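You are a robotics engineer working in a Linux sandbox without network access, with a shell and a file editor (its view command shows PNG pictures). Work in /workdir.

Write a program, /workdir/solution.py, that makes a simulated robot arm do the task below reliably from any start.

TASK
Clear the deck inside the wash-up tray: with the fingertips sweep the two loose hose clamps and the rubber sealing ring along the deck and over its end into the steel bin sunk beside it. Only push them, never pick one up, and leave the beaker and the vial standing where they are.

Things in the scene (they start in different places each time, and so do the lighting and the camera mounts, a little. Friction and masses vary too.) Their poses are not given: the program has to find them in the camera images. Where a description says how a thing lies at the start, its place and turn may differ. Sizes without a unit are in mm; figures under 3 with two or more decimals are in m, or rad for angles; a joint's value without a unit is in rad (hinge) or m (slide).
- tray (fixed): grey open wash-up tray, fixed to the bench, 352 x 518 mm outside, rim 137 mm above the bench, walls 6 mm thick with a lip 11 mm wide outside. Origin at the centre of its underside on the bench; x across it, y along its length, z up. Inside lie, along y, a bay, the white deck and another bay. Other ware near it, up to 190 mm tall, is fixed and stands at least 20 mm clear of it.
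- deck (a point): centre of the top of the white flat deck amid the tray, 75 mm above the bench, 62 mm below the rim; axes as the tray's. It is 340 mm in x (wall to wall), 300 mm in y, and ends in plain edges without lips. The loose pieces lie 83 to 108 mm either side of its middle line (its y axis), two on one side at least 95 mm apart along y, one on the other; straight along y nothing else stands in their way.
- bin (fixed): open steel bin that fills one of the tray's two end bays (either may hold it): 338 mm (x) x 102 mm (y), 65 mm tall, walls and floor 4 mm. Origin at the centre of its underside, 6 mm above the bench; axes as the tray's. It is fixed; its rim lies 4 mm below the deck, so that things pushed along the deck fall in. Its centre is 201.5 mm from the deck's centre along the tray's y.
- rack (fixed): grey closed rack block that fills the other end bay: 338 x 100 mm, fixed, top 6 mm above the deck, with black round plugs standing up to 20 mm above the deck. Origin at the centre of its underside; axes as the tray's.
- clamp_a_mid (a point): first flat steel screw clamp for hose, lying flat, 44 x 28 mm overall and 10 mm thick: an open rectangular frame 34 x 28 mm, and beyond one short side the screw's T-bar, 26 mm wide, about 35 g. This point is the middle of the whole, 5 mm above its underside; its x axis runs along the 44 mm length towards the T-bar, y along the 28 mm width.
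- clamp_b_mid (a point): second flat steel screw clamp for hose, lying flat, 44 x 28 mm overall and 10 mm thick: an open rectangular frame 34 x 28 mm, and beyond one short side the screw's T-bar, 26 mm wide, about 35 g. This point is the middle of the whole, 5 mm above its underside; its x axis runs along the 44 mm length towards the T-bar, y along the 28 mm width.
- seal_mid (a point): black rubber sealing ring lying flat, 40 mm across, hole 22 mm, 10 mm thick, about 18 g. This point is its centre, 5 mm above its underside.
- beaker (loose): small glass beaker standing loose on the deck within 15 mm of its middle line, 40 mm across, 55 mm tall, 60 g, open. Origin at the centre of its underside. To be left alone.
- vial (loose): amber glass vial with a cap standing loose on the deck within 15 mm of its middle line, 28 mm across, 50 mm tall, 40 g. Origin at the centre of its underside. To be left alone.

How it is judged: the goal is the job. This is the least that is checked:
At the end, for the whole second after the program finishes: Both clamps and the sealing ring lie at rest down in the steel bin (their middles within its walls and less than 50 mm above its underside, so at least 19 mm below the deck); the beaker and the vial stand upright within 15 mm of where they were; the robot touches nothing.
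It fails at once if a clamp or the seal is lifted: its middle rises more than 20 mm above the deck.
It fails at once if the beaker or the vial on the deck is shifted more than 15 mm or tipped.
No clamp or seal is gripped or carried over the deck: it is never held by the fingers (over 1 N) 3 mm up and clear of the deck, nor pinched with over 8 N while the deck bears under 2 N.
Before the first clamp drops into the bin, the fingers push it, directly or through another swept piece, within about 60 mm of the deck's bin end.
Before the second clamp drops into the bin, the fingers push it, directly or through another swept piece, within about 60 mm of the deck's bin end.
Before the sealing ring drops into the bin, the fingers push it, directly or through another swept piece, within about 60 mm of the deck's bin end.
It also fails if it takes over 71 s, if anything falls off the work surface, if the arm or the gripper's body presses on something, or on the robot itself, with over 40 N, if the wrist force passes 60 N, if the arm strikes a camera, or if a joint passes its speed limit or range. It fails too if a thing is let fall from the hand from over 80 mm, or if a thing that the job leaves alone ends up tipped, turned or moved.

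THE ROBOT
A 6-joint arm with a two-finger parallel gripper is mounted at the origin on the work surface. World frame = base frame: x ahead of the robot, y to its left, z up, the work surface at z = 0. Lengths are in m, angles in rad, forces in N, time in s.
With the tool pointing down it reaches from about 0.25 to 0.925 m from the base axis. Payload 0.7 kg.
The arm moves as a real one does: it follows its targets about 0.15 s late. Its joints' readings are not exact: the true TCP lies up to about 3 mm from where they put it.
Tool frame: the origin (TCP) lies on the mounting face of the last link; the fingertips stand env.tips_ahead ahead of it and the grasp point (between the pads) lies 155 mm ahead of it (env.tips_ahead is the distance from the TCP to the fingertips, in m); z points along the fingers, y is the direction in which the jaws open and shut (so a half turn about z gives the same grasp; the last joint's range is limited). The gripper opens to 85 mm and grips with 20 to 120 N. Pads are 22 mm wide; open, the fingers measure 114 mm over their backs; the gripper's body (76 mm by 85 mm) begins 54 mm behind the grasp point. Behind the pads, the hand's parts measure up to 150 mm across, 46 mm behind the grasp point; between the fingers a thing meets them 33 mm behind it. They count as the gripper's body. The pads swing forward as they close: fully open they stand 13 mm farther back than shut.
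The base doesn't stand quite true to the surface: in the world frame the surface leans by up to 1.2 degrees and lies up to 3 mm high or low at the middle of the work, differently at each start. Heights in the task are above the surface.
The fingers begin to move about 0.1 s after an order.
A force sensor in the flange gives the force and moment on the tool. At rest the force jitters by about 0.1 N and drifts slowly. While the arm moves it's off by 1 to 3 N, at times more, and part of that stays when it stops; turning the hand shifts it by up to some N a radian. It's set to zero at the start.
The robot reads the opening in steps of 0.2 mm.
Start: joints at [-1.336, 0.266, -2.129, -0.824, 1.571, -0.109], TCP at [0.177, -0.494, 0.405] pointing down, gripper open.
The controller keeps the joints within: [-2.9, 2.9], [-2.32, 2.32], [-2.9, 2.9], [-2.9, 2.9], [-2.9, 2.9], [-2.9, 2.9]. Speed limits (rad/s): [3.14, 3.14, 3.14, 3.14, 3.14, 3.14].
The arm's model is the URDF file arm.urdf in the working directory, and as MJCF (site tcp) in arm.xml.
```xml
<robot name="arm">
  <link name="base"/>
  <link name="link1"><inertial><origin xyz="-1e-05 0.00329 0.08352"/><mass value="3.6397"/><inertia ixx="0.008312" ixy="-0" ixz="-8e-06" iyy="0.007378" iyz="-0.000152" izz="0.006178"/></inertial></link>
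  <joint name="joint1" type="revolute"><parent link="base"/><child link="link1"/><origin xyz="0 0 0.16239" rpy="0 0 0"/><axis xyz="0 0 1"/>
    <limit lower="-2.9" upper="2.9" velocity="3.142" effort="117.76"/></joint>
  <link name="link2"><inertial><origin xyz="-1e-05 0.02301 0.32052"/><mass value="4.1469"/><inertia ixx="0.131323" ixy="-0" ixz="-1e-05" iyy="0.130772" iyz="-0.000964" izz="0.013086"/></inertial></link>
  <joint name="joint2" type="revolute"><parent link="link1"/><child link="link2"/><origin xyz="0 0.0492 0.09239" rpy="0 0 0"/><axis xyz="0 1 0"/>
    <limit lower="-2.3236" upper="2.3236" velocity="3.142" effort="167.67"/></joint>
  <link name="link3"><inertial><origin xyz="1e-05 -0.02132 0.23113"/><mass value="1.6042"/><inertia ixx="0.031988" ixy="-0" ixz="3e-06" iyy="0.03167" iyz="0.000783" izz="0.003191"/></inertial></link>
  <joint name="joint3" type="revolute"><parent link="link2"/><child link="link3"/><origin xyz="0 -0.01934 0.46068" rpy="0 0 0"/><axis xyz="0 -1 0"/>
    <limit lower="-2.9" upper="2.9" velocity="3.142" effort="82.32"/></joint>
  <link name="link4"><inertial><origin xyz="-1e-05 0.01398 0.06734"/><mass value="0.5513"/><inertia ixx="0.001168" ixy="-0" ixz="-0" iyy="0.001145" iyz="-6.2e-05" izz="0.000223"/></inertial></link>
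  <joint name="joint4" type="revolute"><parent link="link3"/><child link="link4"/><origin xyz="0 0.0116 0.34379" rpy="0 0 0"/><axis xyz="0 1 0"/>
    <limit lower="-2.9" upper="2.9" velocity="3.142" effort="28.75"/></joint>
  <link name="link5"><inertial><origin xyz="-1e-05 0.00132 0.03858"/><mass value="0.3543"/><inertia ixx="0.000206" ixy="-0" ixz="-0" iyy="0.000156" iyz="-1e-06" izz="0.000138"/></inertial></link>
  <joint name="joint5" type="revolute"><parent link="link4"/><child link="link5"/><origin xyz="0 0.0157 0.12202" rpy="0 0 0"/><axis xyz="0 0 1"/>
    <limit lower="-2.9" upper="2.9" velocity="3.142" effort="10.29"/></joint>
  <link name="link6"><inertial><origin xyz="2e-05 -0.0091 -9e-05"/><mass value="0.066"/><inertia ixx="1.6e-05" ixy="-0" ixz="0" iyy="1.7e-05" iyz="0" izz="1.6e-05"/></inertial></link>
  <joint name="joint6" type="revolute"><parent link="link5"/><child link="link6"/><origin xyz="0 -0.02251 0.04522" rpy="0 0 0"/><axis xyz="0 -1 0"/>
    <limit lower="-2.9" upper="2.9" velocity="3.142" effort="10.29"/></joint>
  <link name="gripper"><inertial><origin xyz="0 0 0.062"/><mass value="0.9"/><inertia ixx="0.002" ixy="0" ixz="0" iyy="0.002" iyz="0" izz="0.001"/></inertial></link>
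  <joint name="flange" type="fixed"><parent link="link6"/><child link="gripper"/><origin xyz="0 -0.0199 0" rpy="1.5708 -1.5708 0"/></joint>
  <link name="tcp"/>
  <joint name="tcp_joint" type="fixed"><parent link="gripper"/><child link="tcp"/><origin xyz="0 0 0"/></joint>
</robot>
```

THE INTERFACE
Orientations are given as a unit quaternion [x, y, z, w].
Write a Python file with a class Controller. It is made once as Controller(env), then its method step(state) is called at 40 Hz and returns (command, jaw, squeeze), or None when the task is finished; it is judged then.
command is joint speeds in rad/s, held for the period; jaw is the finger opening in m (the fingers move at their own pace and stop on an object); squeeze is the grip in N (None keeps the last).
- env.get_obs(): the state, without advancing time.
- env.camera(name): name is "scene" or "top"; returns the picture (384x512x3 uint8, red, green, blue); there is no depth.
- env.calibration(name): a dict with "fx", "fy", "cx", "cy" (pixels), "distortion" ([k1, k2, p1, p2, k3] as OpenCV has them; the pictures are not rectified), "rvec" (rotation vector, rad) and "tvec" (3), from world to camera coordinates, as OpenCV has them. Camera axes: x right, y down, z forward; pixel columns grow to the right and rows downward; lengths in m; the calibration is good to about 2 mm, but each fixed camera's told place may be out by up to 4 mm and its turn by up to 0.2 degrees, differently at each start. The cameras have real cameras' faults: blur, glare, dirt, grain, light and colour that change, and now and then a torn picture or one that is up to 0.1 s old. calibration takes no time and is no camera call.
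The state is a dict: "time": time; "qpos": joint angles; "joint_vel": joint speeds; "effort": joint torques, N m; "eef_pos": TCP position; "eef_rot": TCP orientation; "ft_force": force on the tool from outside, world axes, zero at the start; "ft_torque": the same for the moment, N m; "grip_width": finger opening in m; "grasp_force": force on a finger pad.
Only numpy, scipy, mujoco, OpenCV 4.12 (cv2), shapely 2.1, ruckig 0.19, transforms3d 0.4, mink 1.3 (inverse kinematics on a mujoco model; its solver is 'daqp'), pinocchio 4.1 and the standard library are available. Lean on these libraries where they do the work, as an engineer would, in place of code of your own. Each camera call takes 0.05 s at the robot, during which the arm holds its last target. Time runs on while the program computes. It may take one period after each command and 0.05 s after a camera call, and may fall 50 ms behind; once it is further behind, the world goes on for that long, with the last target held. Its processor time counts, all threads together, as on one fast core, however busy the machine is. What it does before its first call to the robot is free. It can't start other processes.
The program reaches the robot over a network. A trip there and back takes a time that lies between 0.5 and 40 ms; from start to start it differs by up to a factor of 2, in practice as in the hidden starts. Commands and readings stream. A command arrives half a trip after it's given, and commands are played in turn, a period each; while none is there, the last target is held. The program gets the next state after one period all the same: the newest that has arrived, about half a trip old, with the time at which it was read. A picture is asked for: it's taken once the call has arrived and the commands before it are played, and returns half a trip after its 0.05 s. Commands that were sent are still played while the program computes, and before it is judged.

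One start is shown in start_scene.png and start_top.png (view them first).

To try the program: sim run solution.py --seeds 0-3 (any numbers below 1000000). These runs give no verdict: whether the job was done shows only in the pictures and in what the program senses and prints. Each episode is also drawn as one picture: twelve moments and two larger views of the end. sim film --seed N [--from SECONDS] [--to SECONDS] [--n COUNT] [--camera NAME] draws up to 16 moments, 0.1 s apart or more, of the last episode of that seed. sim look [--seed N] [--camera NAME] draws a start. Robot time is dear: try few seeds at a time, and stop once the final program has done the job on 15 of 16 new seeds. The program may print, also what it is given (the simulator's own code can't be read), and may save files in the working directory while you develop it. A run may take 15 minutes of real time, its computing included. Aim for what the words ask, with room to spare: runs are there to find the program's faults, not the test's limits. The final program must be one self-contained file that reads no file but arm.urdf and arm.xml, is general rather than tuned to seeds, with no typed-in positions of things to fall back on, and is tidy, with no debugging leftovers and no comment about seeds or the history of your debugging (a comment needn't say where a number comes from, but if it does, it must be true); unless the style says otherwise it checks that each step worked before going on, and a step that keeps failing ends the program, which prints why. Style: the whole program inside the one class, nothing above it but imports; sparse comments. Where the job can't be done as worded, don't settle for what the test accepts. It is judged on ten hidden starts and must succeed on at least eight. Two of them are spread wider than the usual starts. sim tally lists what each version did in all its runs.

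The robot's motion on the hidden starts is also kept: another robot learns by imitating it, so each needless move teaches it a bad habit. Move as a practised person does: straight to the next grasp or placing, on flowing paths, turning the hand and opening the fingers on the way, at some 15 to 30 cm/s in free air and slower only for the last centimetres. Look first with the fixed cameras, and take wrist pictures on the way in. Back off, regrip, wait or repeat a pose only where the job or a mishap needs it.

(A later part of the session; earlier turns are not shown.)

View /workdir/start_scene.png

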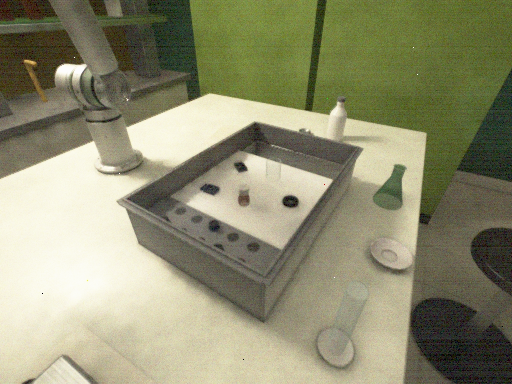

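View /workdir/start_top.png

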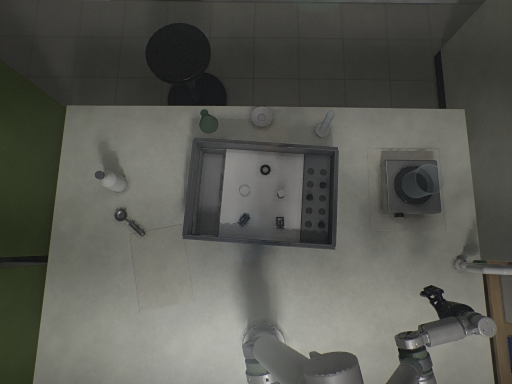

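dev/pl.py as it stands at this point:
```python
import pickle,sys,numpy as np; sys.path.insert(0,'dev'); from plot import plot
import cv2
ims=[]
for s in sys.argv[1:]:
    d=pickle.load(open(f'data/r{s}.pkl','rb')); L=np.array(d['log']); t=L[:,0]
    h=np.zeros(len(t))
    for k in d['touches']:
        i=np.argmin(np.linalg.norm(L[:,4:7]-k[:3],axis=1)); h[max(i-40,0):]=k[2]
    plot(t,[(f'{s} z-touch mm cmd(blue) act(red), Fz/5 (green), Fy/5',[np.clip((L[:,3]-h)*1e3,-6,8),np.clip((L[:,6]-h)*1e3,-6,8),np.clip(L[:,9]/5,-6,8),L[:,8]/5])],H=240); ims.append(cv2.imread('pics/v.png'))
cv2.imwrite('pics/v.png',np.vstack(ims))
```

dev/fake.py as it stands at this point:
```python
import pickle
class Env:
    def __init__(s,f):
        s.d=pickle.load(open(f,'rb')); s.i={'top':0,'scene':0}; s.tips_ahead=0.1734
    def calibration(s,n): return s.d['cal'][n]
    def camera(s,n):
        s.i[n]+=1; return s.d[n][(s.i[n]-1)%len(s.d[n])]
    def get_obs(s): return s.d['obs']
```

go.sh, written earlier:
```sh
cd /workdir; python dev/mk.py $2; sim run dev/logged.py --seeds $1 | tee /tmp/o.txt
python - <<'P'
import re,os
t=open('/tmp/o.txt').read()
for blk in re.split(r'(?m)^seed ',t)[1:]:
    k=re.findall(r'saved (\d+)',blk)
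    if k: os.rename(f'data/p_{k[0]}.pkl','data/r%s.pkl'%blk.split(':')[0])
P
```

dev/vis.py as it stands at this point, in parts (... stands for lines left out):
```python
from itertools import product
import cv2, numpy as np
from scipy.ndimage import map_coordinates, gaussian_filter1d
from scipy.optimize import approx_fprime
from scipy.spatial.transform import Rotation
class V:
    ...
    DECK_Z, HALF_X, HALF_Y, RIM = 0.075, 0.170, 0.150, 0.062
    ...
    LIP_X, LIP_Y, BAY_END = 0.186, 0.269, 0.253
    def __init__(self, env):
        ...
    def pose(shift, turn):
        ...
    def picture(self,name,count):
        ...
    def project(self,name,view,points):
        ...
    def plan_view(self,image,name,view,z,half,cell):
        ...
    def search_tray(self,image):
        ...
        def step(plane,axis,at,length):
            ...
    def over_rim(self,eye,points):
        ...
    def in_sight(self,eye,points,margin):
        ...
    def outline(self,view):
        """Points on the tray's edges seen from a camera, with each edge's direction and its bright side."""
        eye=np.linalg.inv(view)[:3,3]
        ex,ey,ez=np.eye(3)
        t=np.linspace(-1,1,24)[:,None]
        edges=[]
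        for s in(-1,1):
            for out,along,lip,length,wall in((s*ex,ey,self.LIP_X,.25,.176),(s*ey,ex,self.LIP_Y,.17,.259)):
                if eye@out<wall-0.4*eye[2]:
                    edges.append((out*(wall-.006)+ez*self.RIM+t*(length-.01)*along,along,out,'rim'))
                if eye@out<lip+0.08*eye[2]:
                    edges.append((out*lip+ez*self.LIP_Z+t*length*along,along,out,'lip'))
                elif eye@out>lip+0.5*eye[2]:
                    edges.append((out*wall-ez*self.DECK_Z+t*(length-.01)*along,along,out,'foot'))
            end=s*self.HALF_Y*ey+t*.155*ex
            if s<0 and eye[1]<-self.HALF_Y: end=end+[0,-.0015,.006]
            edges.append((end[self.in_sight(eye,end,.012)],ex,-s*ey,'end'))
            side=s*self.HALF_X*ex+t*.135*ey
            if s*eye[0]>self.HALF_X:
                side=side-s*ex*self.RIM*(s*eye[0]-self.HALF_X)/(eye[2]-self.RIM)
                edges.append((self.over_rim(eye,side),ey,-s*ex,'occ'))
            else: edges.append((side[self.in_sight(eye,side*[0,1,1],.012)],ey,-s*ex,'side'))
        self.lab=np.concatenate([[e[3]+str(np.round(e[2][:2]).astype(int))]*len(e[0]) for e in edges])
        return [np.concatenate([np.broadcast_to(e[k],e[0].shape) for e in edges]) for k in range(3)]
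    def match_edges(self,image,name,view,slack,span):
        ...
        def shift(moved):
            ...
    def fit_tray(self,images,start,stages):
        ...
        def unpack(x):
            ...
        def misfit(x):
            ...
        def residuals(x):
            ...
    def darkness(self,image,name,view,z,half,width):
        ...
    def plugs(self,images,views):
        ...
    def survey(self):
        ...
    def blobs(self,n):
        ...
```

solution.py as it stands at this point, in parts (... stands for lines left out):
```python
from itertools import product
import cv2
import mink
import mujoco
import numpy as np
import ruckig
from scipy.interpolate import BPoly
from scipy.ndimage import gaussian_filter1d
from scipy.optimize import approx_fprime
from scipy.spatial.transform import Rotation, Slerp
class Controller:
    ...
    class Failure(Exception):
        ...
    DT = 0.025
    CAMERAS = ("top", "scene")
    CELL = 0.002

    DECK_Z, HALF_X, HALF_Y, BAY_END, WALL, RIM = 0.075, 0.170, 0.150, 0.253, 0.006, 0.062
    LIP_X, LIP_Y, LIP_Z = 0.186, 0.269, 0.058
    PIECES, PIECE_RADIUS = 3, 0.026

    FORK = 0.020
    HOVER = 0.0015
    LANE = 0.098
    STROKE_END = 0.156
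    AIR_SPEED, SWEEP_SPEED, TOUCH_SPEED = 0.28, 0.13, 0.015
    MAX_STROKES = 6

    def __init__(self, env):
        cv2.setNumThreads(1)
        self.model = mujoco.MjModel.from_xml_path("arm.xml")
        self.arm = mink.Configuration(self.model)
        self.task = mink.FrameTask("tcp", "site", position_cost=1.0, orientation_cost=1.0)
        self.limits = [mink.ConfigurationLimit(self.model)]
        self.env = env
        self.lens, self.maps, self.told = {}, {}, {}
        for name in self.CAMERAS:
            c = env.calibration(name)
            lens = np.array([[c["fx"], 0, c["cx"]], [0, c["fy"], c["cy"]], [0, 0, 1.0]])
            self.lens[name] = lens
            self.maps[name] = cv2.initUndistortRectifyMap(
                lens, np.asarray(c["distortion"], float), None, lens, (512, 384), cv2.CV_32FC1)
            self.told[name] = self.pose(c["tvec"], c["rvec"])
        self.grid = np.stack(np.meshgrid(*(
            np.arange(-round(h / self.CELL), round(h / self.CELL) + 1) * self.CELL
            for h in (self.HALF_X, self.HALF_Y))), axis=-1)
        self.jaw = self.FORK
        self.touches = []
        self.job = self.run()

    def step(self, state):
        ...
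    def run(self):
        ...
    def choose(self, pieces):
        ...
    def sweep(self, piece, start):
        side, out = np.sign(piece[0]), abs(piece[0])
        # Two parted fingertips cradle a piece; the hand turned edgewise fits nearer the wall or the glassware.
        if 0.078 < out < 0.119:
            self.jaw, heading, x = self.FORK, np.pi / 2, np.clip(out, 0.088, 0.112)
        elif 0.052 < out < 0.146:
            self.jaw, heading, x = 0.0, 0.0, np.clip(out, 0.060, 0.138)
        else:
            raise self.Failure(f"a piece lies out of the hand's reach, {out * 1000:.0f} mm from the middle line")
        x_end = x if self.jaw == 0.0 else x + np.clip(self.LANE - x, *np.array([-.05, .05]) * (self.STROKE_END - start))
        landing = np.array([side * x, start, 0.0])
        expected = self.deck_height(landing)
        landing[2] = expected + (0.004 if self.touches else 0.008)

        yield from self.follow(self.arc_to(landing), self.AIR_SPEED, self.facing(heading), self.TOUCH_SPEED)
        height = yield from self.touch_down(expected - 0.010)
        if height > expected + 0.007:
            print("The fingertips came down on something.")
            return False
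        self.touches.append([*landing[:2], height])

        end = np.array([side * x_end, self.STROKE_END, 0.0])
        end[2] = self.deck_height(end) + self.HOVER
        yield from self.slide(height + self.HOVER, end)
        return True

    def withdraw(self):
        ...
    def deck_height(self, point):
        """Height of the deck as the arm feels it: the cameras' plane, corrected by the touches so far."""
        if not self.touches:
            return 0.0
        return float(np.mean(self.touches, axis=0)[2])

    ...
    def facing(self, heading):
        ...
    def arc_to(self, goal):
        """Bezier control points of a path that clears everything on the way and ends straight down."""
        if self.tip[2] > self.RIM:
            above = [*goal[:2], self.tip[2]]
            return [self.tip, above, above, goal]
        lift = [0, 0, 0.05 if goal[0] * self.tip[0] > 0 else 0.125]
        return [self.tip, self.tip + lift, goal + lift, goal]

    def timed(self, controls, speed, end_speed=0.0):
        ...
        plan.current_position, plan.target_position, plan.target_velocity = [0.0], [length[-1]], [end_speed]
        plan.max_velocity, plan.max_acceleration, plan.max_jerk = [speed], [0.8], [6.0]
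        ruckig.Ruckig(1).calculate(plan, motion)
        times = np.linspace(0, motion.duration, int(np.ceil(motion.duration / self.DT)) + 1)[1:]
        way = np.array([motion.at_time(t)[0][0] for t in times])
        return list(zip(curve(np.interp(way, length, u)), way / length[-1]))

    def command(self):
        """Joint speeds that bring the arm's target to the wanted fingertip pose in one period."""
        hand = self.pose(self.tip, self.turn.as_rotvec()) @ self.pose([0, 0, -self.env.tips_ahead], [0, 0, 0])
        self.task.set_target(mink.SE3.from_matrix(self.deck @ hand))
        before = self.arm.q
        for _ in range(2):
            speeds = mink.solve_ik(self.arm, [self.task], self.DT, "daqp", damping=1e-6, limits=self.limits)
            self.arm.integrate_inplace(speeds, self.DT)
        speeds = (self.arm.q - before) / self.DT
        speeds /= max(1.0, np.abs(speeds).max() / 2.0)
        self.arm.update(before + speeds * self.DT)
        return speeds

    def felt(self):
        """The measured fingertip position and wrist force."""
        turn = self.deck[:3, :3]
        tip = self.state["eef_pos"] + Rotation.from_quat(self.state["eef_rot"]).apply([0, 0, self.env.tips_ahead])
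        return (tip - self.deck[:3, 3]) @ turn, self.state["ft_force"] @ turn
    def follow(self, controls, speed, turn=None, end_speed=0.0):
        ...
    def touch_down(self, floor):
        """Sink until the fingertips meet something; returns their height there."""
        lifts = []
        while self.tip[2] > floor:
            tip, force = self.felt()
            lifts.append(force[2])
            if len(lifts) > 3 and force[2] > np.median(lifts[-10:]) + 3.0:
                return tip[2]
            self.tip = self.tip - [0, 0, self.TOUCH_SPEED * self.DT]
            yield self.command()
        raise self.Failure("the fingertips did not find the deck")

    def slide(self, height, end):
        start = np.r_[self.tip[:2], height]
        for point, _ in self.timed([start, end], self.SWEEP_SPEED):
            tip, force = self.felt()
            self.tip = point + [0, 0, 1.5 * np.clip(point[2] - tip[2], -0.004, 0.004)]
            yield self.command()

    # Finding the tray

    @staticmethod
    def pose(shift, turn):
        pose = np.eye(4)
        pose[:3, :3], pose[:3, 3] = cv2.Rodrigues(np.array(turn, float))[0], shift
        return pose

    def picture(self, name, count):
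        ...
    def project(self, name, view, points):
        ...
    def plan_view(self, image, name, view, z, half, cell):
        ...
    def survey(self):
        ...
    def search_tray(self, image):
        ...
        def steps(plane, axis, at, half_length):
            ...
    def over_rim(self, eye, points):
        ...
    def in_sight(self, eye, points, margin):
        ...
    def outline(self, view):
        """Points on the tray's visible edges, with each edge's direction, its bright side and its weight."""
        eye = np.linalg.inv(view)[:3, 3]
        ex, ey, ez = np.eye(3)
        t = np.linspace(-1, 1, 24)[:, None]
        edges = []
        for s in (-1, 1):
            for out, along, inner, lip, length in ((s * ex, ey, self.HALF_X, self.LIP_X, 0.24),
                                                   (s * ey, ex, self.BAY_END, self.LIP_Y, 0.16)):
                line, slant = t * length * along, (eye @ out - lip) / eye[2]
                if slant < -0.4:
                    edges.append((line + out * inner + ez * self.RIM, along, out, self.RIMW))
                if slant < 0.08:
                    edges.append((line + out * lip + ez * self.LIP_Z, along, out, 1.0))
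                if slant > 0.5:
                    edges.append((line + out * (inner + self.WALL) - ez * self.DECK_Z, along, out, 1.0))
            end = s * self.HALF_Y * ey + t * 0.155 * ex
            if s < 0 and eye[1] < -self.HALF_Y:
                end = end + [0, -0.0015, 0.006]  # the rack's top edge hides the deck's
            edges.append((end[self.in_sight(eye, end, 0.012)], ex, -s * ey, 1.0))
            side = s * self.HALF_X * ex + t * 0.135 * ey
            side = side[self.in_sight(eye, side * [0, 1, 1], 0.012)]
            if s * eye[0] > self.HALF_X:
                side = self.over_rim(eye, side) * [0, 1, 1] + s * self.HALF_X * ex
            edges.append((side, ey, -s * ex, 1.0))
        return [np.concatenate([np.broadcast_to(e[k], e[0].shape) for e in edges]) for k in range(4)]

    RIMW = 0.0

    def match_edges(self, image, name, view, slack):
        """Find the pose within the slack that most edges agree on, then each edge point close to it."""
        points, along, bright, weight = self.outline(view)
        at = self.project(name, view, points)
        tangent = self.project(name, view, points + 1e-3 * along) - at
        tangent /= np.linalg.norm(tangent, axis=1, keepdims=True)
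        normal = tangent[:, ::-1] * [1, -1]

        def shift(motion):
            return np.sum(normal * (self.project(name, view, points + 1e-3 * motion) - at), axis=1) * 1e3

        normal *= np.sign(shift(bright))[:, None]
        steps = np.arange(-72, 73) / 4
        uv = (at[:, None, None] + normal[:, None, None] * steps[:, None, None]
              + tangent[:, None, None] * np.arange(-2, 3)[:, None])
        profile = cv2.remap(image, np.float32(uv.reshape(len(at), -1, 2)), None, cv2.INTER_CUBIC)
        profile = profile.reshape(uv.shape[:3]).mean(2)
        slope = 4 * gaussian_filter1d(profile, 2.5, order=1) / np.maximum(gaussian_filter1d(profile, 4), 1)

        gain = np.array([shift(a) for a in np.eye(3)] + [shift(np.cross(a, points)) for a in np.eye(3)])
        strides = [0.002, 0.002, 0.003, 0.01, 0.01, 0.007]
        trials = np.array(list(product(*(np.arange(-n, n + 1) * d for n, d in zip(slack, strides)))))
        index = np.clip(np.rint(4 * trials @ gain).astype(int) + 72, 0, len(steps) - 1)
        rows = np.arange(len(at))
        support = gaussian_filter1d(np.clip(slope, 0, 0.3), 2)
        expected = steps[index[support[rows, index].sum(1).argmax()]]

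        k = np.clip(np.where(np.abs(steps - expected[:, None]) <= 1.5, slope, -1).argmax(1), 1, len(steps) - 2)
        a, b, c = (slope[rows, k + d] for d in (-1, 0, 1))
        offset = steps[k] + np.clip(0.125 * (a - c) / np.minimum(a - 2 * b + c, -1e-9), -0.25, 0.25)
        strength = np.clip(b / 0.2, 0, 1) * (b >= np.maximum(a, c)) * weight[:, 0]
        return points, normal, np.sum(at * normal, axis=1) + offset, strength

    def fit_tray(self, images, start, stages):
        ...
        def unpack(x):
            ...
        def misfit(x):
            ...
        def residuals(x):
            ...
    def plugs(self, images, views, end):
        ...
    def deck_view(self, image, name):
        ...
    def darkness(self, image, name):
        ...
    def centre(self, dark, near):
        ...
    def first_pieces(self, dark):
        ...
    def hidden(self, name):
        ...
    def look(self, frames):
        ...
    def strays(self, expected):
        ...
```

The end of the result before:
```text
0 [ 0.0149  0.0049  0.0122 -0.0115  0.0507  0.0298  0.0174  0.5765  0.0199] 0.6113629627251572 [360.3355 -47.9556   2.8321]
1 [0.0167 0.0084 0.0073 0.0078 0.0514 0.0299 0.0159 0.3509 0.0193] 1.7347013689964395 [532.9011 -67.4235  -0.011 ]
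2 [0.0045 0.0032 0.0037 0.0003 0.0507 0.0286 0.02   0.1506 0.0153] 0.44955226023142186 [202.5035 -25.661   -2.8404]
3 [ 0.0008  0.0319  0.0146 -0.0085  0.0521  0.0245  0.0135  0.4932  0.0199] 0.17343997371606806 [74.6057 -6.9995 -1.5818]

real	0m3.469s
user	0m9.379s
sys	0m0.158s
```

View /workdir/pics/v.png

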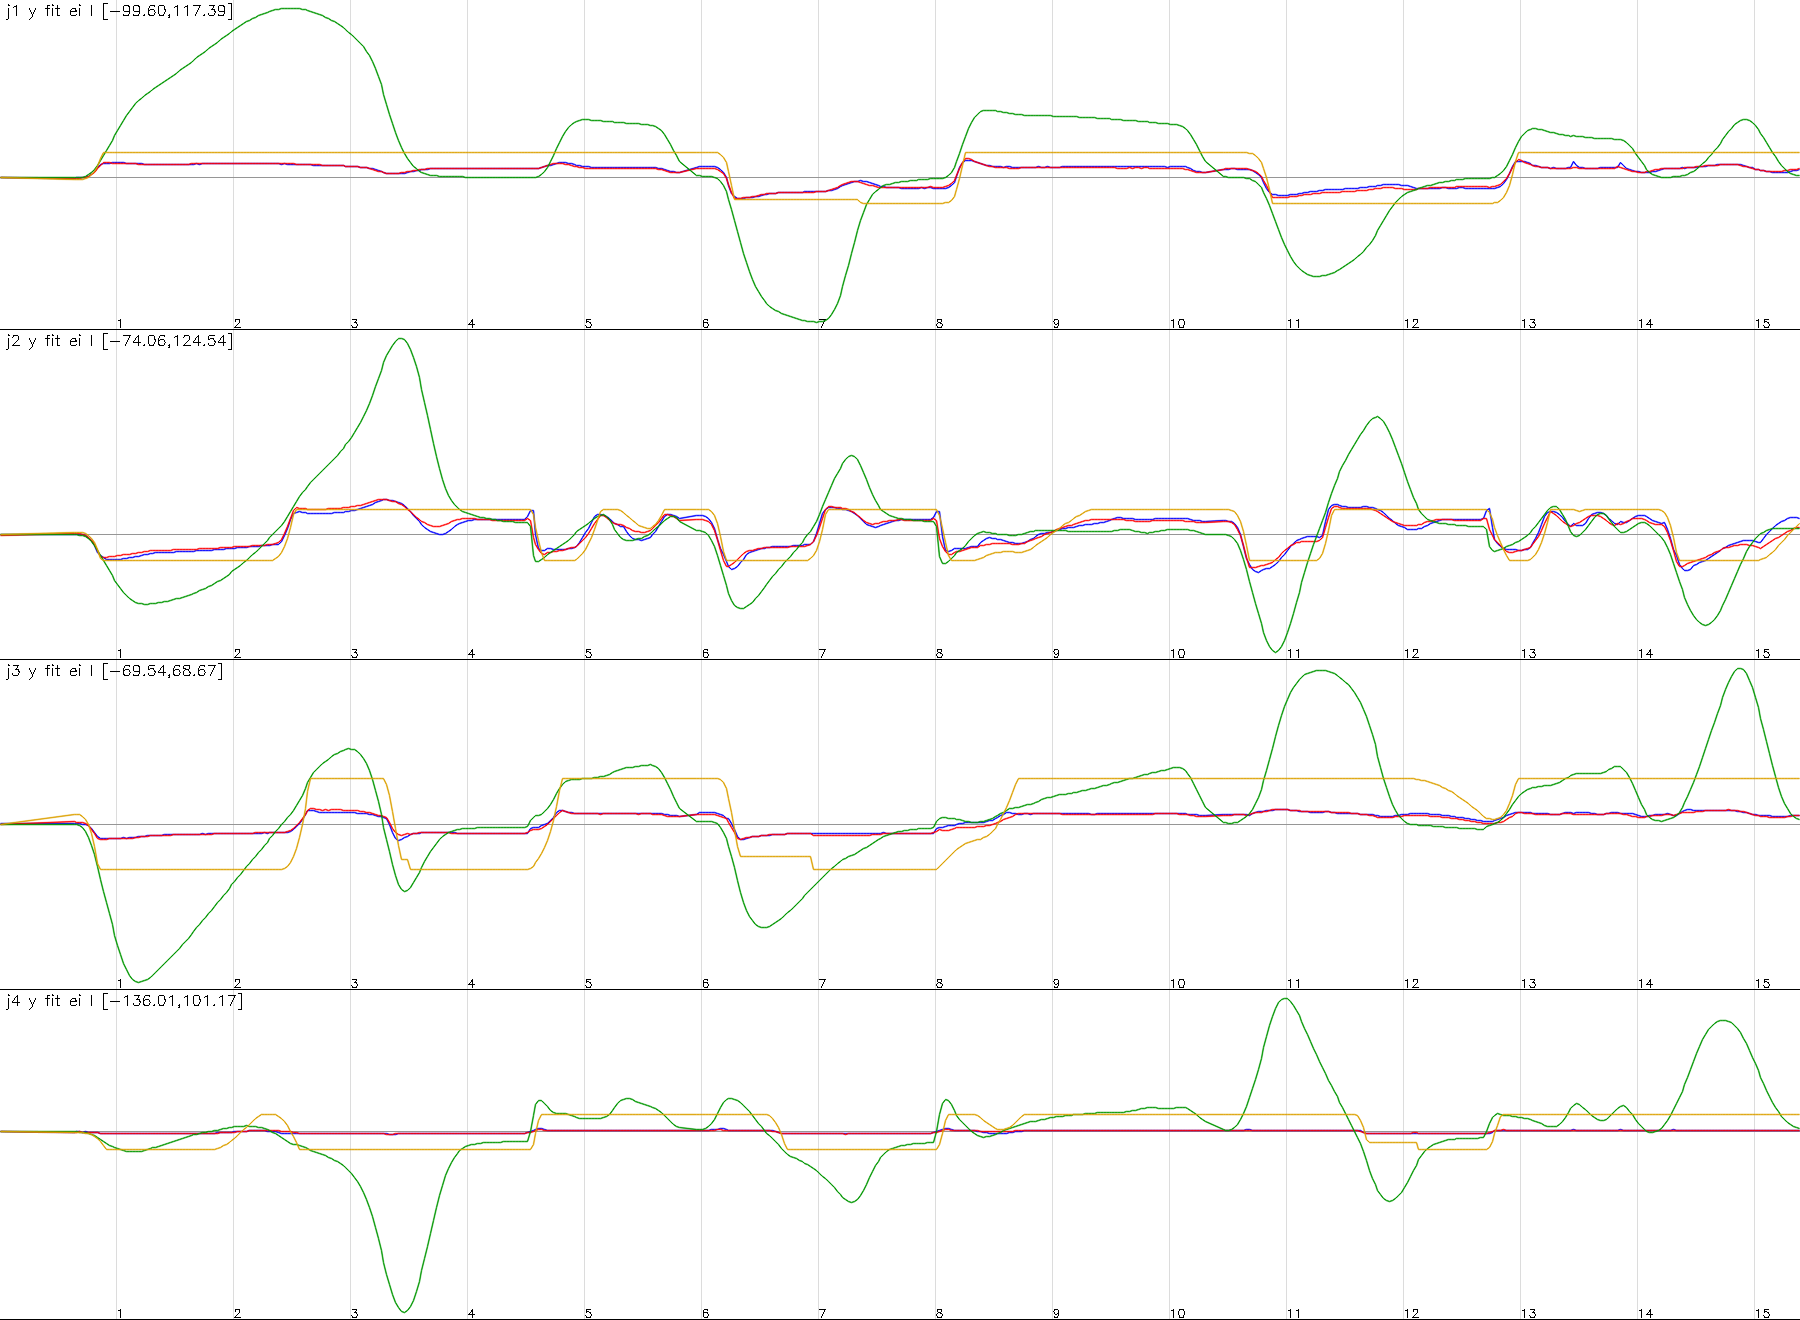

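```bash
cd /workdir; python - <<'E'
s=open('solution.py').read()
s=s.replace("    RIMW = 0.0\n\n","").replace(", self.RIMW))","))").replace(", 1.0))\n","))\n")
s=s.replace("with each edge's direction, its bright side and its weight.","with each edge's direction and its bright side.").replace("for k in range(4)]","for k in range(3)]")
s=s.replace("points, along, bright, weight = self.outline","points, along, bright = self.outline").replace(" * weight[:, 0]","")
s=s.replace("0.28, 0.13, 0.015","0.28, 0.13, 0.010")
s=s.replace("    MAX_STROKES = 6\n","    MAX_STROKES = 6\n    # A joint that reverses sticks for about this angle; its servo makes that up with this time constant.\n    STICK, STICK_TIME = np.array([0, 0.007, 0.005, 0.006, 0, 0]), 0.25\n")
s=s.replace("        self.touches = []\n","        self.touches = []\n        self.sense, self.lead = np.zeros(6), np.zeros(6)\n")
s=s.replace("(0.004 if self.touches else 0.008)","(0.003 if self.touches else 0.005)")
s=s.replace('''        if not self.touches:
            return 0.0
        return float(np.mean(self.touches, axis=0)[2])
''','''        touches = np.reshape(self.touches, (-1, 3))
        rows = np.column_stack([touches[:, :2], np.ones(len(touches))])
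        trust = np.diag((0.0004 / np.array([0.004, 0.004, 0.003])) ** 2)
        return np.linalg.solve(rows.T @ rows + trust, rows.T @ touches[:, 2]) @ [point[0], point[1], 1]
''')
s=s.replace("    def command(self):","    def command(self, exact=False):")
s=s.replace('''        self.arm.update(before + speeds * self.DT)
        return speeds
''','''        self.arm.update(before + speeds * self.DT)

        # Where the height must be exact, lead each reversing joint through its stick.
        sense = np.clip(self.sense + speeds * self.DT / 0.0006, -0.5, 0.5)
        change = exact * self.STICK * (sense - self.sense) - self.lead * self.DT / self.STICK_TIME
        self.sense, self.lead = sense, self.lead + change
        return speeds + change / self.DT
''')
s=s.replace('''            return [self.tip, above, above, goal]
        lift = [0, 0, 0.05 if goal[0] * self.tip[0] > 0 else 0.125]
        return [self.tip, self.tip + lift, goal + lift, goal]
''','''            return [self.tip, above, above, goal]
        lift = [0, 0, 0.055 if goal[0] * self.tip[0] > 0 else 0.135]
        return [self.tip, self.tip + lift, goal + lift + [0, -0.015, 0], goal + [0, 0, 0.03], goal]
''')
a=s.index("    def slide(self"); b=s.index("    # Finding the tray")
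s=s[:a]+'''    def slide(self, height, end):
        """A level stroke just above the deck, easing up if the fingertips rub."""
        ease = 0.0
        for k, (point, _) in enumerate(self.timed([np.r_[self.tip[:2], height], end], self.SWEEP_SPEED)):
            if k > 10 and self.felt()[1][2] > self.unloaded + 5.0:
                ease = min(ease + 0.00015, 0.004)
            self.tip = point + [0, 0, ease]
            yield self.command(exact=True)

'''+s[b:]
s=s.replace('''            if len(lifts) > 3 and force[2] > np.median(lifts[-10:]) + 3.0:
''','''            self.unloaded = np.median(lifts[-10:])
            if len(lifts) > 3 and force[2] > self.unloaded + 3.0:
''')
open('solution.py','w').write(s)
E
grep -n "1.0))" solution.py; bash dev/go.sh 0; bash dev/go.sh 5; python dev/pl.py 0 5
```

View /workdir/pics/v.png

```text
245:        frames = [frame * (128 / max(float(frame.mean()), 1.0)) for frame in frames]
seed 0: ran (17.79 s, 0.19 s of it while the program computed)
  peaks (forces smoothed over 0.04 s; joint_speed as a share of its limit): {'wrist_N': 36.04, 'joint_speed': 0.32}
  printed:
    deck [555.2 -97.7  79. ] yaw 176.1 tilt [ 0.25 -0.53] pieces [[93.0, -61.0], [106.0, 62.0], [-87.0, -30.0]]
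    t 5.6 look [[93.0, -59.0], [-87.0, -28.0]]
    t 10.1 look [[-87.0, -28.0]]
    t 16.2 look []
    The deck is clear.
    touches [[106.3, 11.6, -3.8], [93.4, -111.0, -3.6], [-88.0, -80.5, -3.7]] saved 27874
seed 0 drawn, picture: /workdir/pics/film_15_0.png
1 run
seed 5: ran (17.07 s, 0.17 s of it while the program computed)
  peaks (forces smoothed over 0.04 s; joint_speed as a share of its limit): {'wrist_N': 17.35, 'joint_speed': 0.34}
  printed:
    deck [519.2  86.4  74.7] yaw -1.7 tilt [ 0.09 -0.79] pieces [[-84.0, -55.0], [-95.0, 76.0], [89.0, 67.0]]
    t 5.8 look [[-84.0, -54.0], [89.0, 66.0]]
    t 10.3 look [[89.0, 66.0]]
    t 15.5 look []
    The deck is clear.
    touches [[-95.2, 26.1, 0.0], [-88.0, -104.9, -0.4], [89.1, 16.8, -0.6]] saved 29390
seed 5 drawn, picture: /workdir/pics/film_16_5.png
1 run
```

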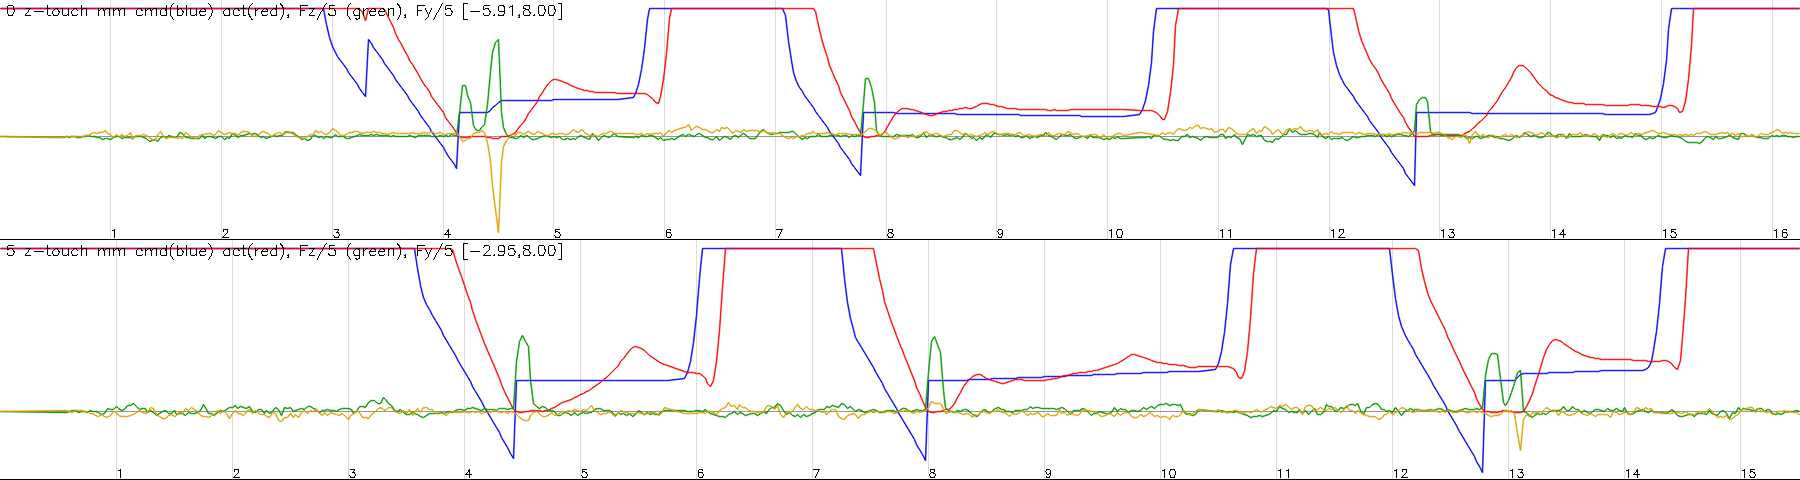

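```bash
cd /workdir; python - <<'E'
s=open('solution.py').read()
a=s.index("    def slide(self"); b=s.index("    # Finding the tray")
s=s[:a]+'''    def slide(self, height, end):
        """Lift the rubber pads off the deck, which they would bind on, and stroke along just above it."""
        self.tip = np.r_[self.tip[:2], height + self.HOVER]
        for _ in range(20):
            yield self.command(exact=True)
            if self.felt()[0][2] > height + 0.0005:
                break
        ease = 0.0
        for point, _ in self.timed([self.tip, end], self.SWEEP_SPEED):
            tip, force = self.felt()
            if force[2] > self.unloaded + 4.0:
                ease = np.clip(tip[2] + self.HOVER - point[2], ease, 0.005)
            self.tip = point + [0, 0, ease]
            yield self.command(exact=True)

'''+s[b:]
s=s.replace("self.slide(height + self.HOVER, end)","self.slide(height, end)").replace("HOVER = 0.0015","HOVER = 0.002")
open('solution.py','w').write(s)
E
bash dev/go.sh 0-3; python dev/pl.py 0 1 2 3
```

View /workdir/pics/v.png

```text
seed 0: ran (18.52 s, 0.19 s of it while the program computed)
  peaks (forces smoothed over 0.04 s; joint_speed as a share of its limit): {'wrist_N': 15.63, 'joint_speed': 0.32}
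  printed:
    deck [555.2 -97.7  79. ] yaw 176.1 tilt [ 0.25 -0.53] pieces [[93.0, -61.0], [106.0, 62.0], [-87.0, -30.0]]
    t 5.8 look [[93.0, -59.0], [-87.0, -28.0]]
    t 10.6 look [[-87.0, -28.0]]
    t 17.0 look []
    The deck is clear.
    touches [[106.3, 11.6, -3.8], [93.4, -111.0, -3.6], [-88.0, -80.5, -3.7]] saved 27874
seed 1: ran (18.12 s, 0.21 s of it while the program computed)
  peaks (forces smoothed over 0.04 s; joint_speed as a share of its limit): {'wrist_N': 16.21, 'joint_speed': 0.33}
  printed:
    deck [514.8 110.9  73.9] yaw -176.3 tilt [1.03 0.27] pieces [[-91.0, 3.0], [96.0, -58.0], [88.0, 79.0]]
    t 5.8 look [[-90.0, 4.0], [96.0, -57.0]]
    t 10.6 look [[-90.0, 4.0]]
    t 16.6 look []
    The deck is clear.
    touches [[88.0, 29.0, 0.5], [96.2, -107.8, 0.8], [-90.5, -46.9, 0.2]] saved 165001
seed 2: ran (19.22 s, 0.21 s of it while the program computed)
  peaks (forces smoothed over 0.04 s; joint_speed as a share of its limit): {'wrist_N': 15.18, 'joint_speed': 0.3}
  printed:
    deck [593.6 -19.9  75.9] yaw 176.7 tilt [-0.17 -0.86] pieces [[92.0, 73.0], [91.0, -65.0], [-97.0, -70.0]]
    t 6.0 look [[91.0, -64.0], [-97.0, -68.0]]
    t 10.9 look [[-97.0, -68.0]]
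    t 17.7 look []
    The deck is clear.
    touches [[91.8, 23.1, -2.8], [90.6, -114.5, -3.0], [-96.6, -119.7, -3.7]] saved 298436
seed 3: ran (18.17 s, 0.21 s of it while the program computed)
  peaks (forces smoothed over 0.04 s; joint_speed as a share of its limit): {'wrist_N': 15.68, 'joint_speed': 0.28}
  printed:
    deck [ 589.6 -101.8   76.1] yaw -179.1 tilt [-0.78  0.05] pieces [[90.0, -77.0], [93.0, 60.0], [-107.0, 36.0]]
    t 6.1 look [[91.0, -75.0], [-105.0, 37.0]]
    t 11.0 look [[-105.0, 37.0]]
    t 16.6 look []
    The deck is clear.
    touches [[92.8, 10.1, -5.0], [90.0, -126.6, -4.1], [-107.2, -14.5, -4.5]] saved 80253
seed 0 drawn, picture: /workdir/pics/film_20_0.png
seed 1 drawn, picture: /workdir/pics/film_20_1.png
seed 2 drawn, picture: /workdir/pics/film_20_2.png
seed 3 drawn, picture: /workdir/pics/film_20_3.png
4 run
```

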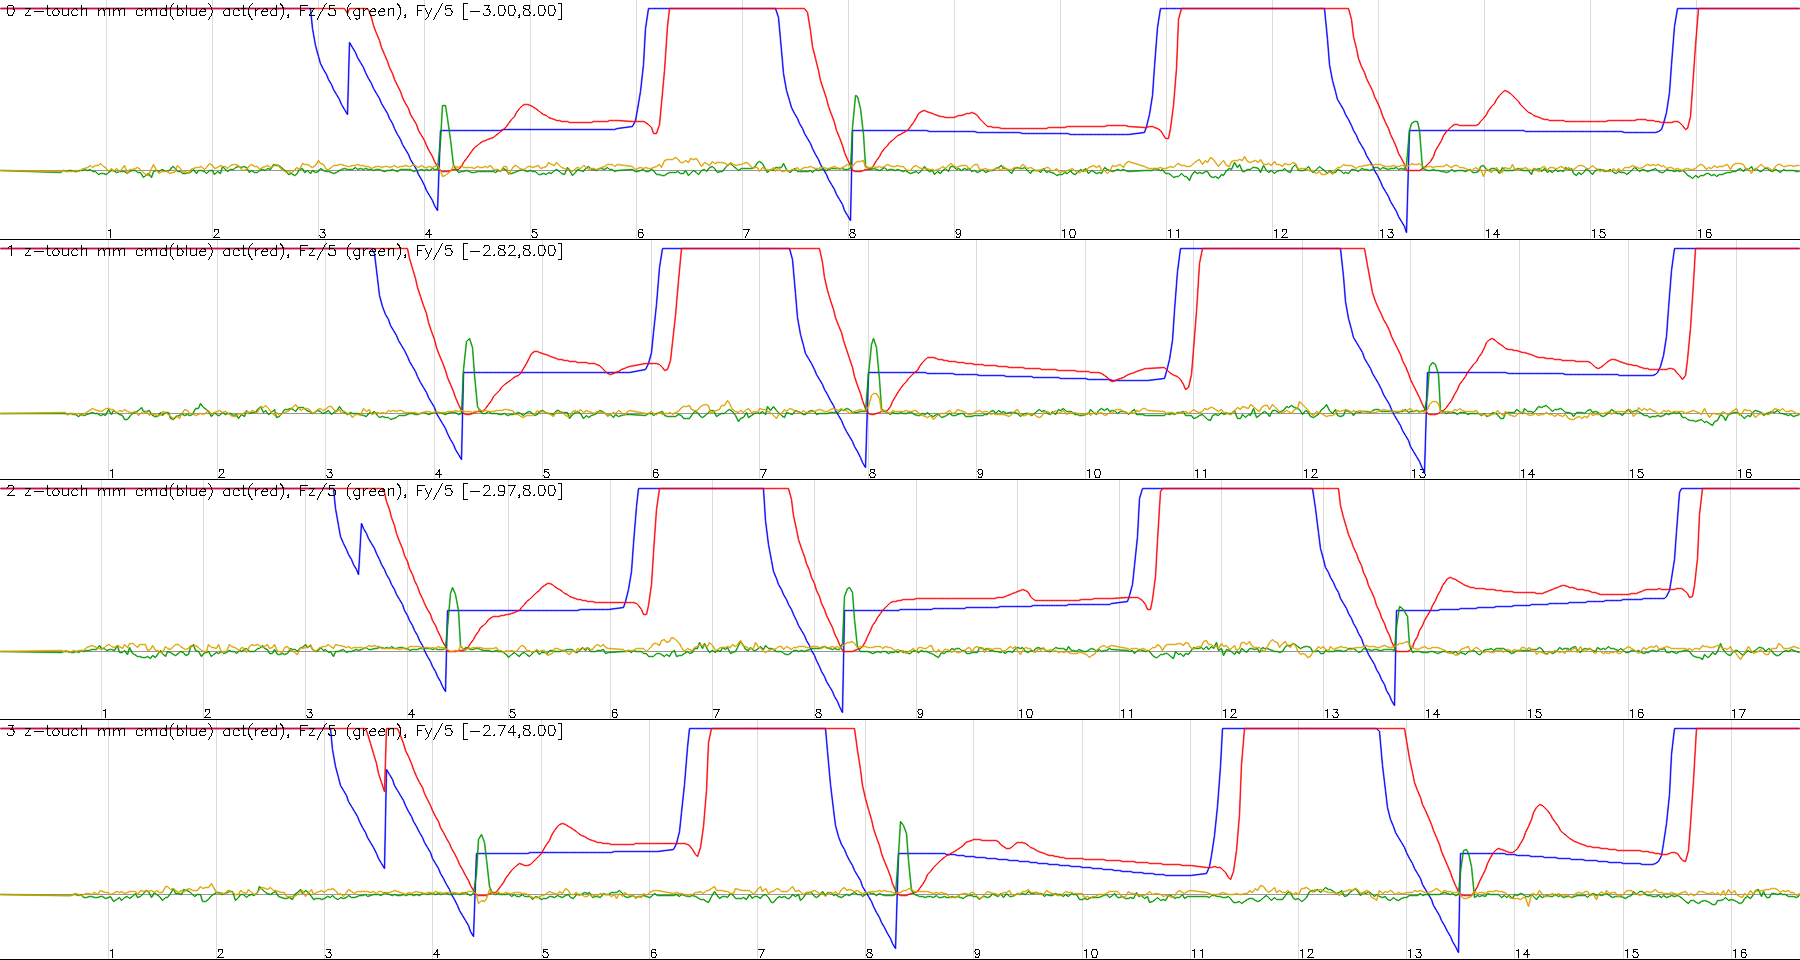

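```bash
cd /workdir; cat > dev/chk.py <<'E'
import sys; sys.path[:0]=['dev','.']
from solution import *; from fake import Env
rows=[]
for s in sys.argv[1:]:
    e=Env(f'data/r{s}.pkl'); c=Controller(e); c.state=e.d['obs']; c.survey(); row=[]
    def pv(n,i,k,z=0.0):
        e.i[n]=i; im=c.plan_view(c.picture(n,k),n,c.views[n],z,(.17,.25),.002); return cv2.cvtColor(np.uint8(np.clip(im*235/np.percentile(im,97),0,255)),8)
    n0,k,_,_=e.d['looks'][-1]
    a,b=pv('top',0,3),pv('top',n0-k,k); row+=[a,b,np.dstack([a[...,0],b[...,0],b[...,0]])]
    a,b=pv('scene',0,3),pv('scene',n0-k,k); row+=[np.dstack([a[...,0],b[...,0],b[...,0]])]
    for n0,k,st,p in e.d['looks']:
        c.state=st
        for n in c.CAMERAS:
            im=pv(n,n0-k,k,.006); h=c.hidden(n); im[50:201][h]=im[50:201][h]*[.6,.6,1]; row.append(im)
    rows.append(np.hstack(row))
W=max(r.shape[1] for r in rows)
cv2.imwrite('pics/v.png',np.vstack([np.pad(r,((0,3),(0,W-r.shape[1]),(0,0))) for r in rows]))
E
python dev/chk.py 0 1 2 3; sim film --seed 1 --from 4.0 --to 6.3 --n 12 --camera scene
```

View /workdir/pics/v.png

```text
picture: /workdir/pics/part_0_1.png
```

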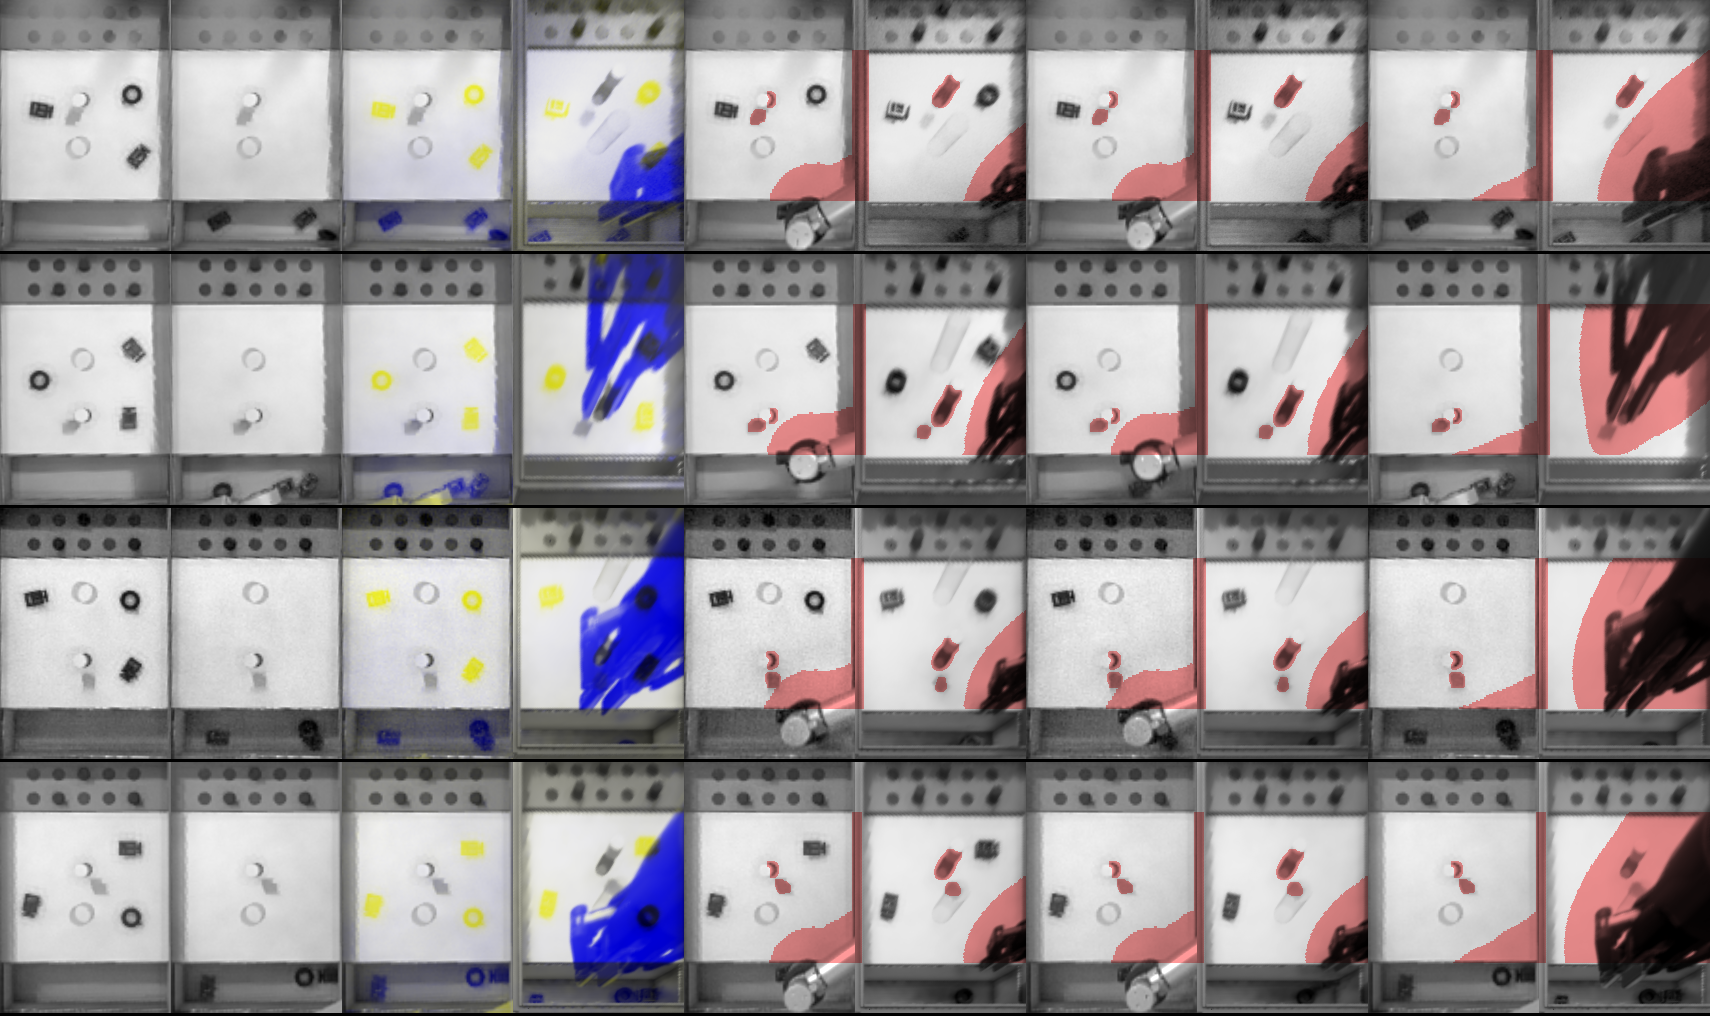

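View /workdir/pics/part_0_1.png

```bash
cd /workdir; cat > dev/mask.py <<'E'
import sys; sys.path[:0]=['dev','.']
from solution import *; from fake import Env
rows=[]
for s in (1,5):
    e=Env(f'data/r{s}.pkl'); c=Controller(e); c.state=e.d['obs']; c.survey(); row=[]
    for n0,k,st,p in e.d['looks'][1:]:
        c.state=st
        for n in c.CAMERAS:
            e.i[n]=n0-k; im=c.picture(n,1); im=cv2.cvtColor(np.uint8(np.clip(im*235/np.percentile(im,97),0,255)),8)
            got=[]; dv=c.deck_view; c.deck_view=lambda m,n:(got.append(m),dv(m,n))[1]; c.hidden(n); c.deck_view=dv
            cv2.drawContours(im,cv2.findContours(got[0],0,1)[0],-1,(0,0,255),1); row.append(im)
    rows.append(np.hstack(row))
cv2.imwrite('pics/v.png',np.vstack(rows))
E
python dev/mask.py
```

View /workdir/pics/v.png

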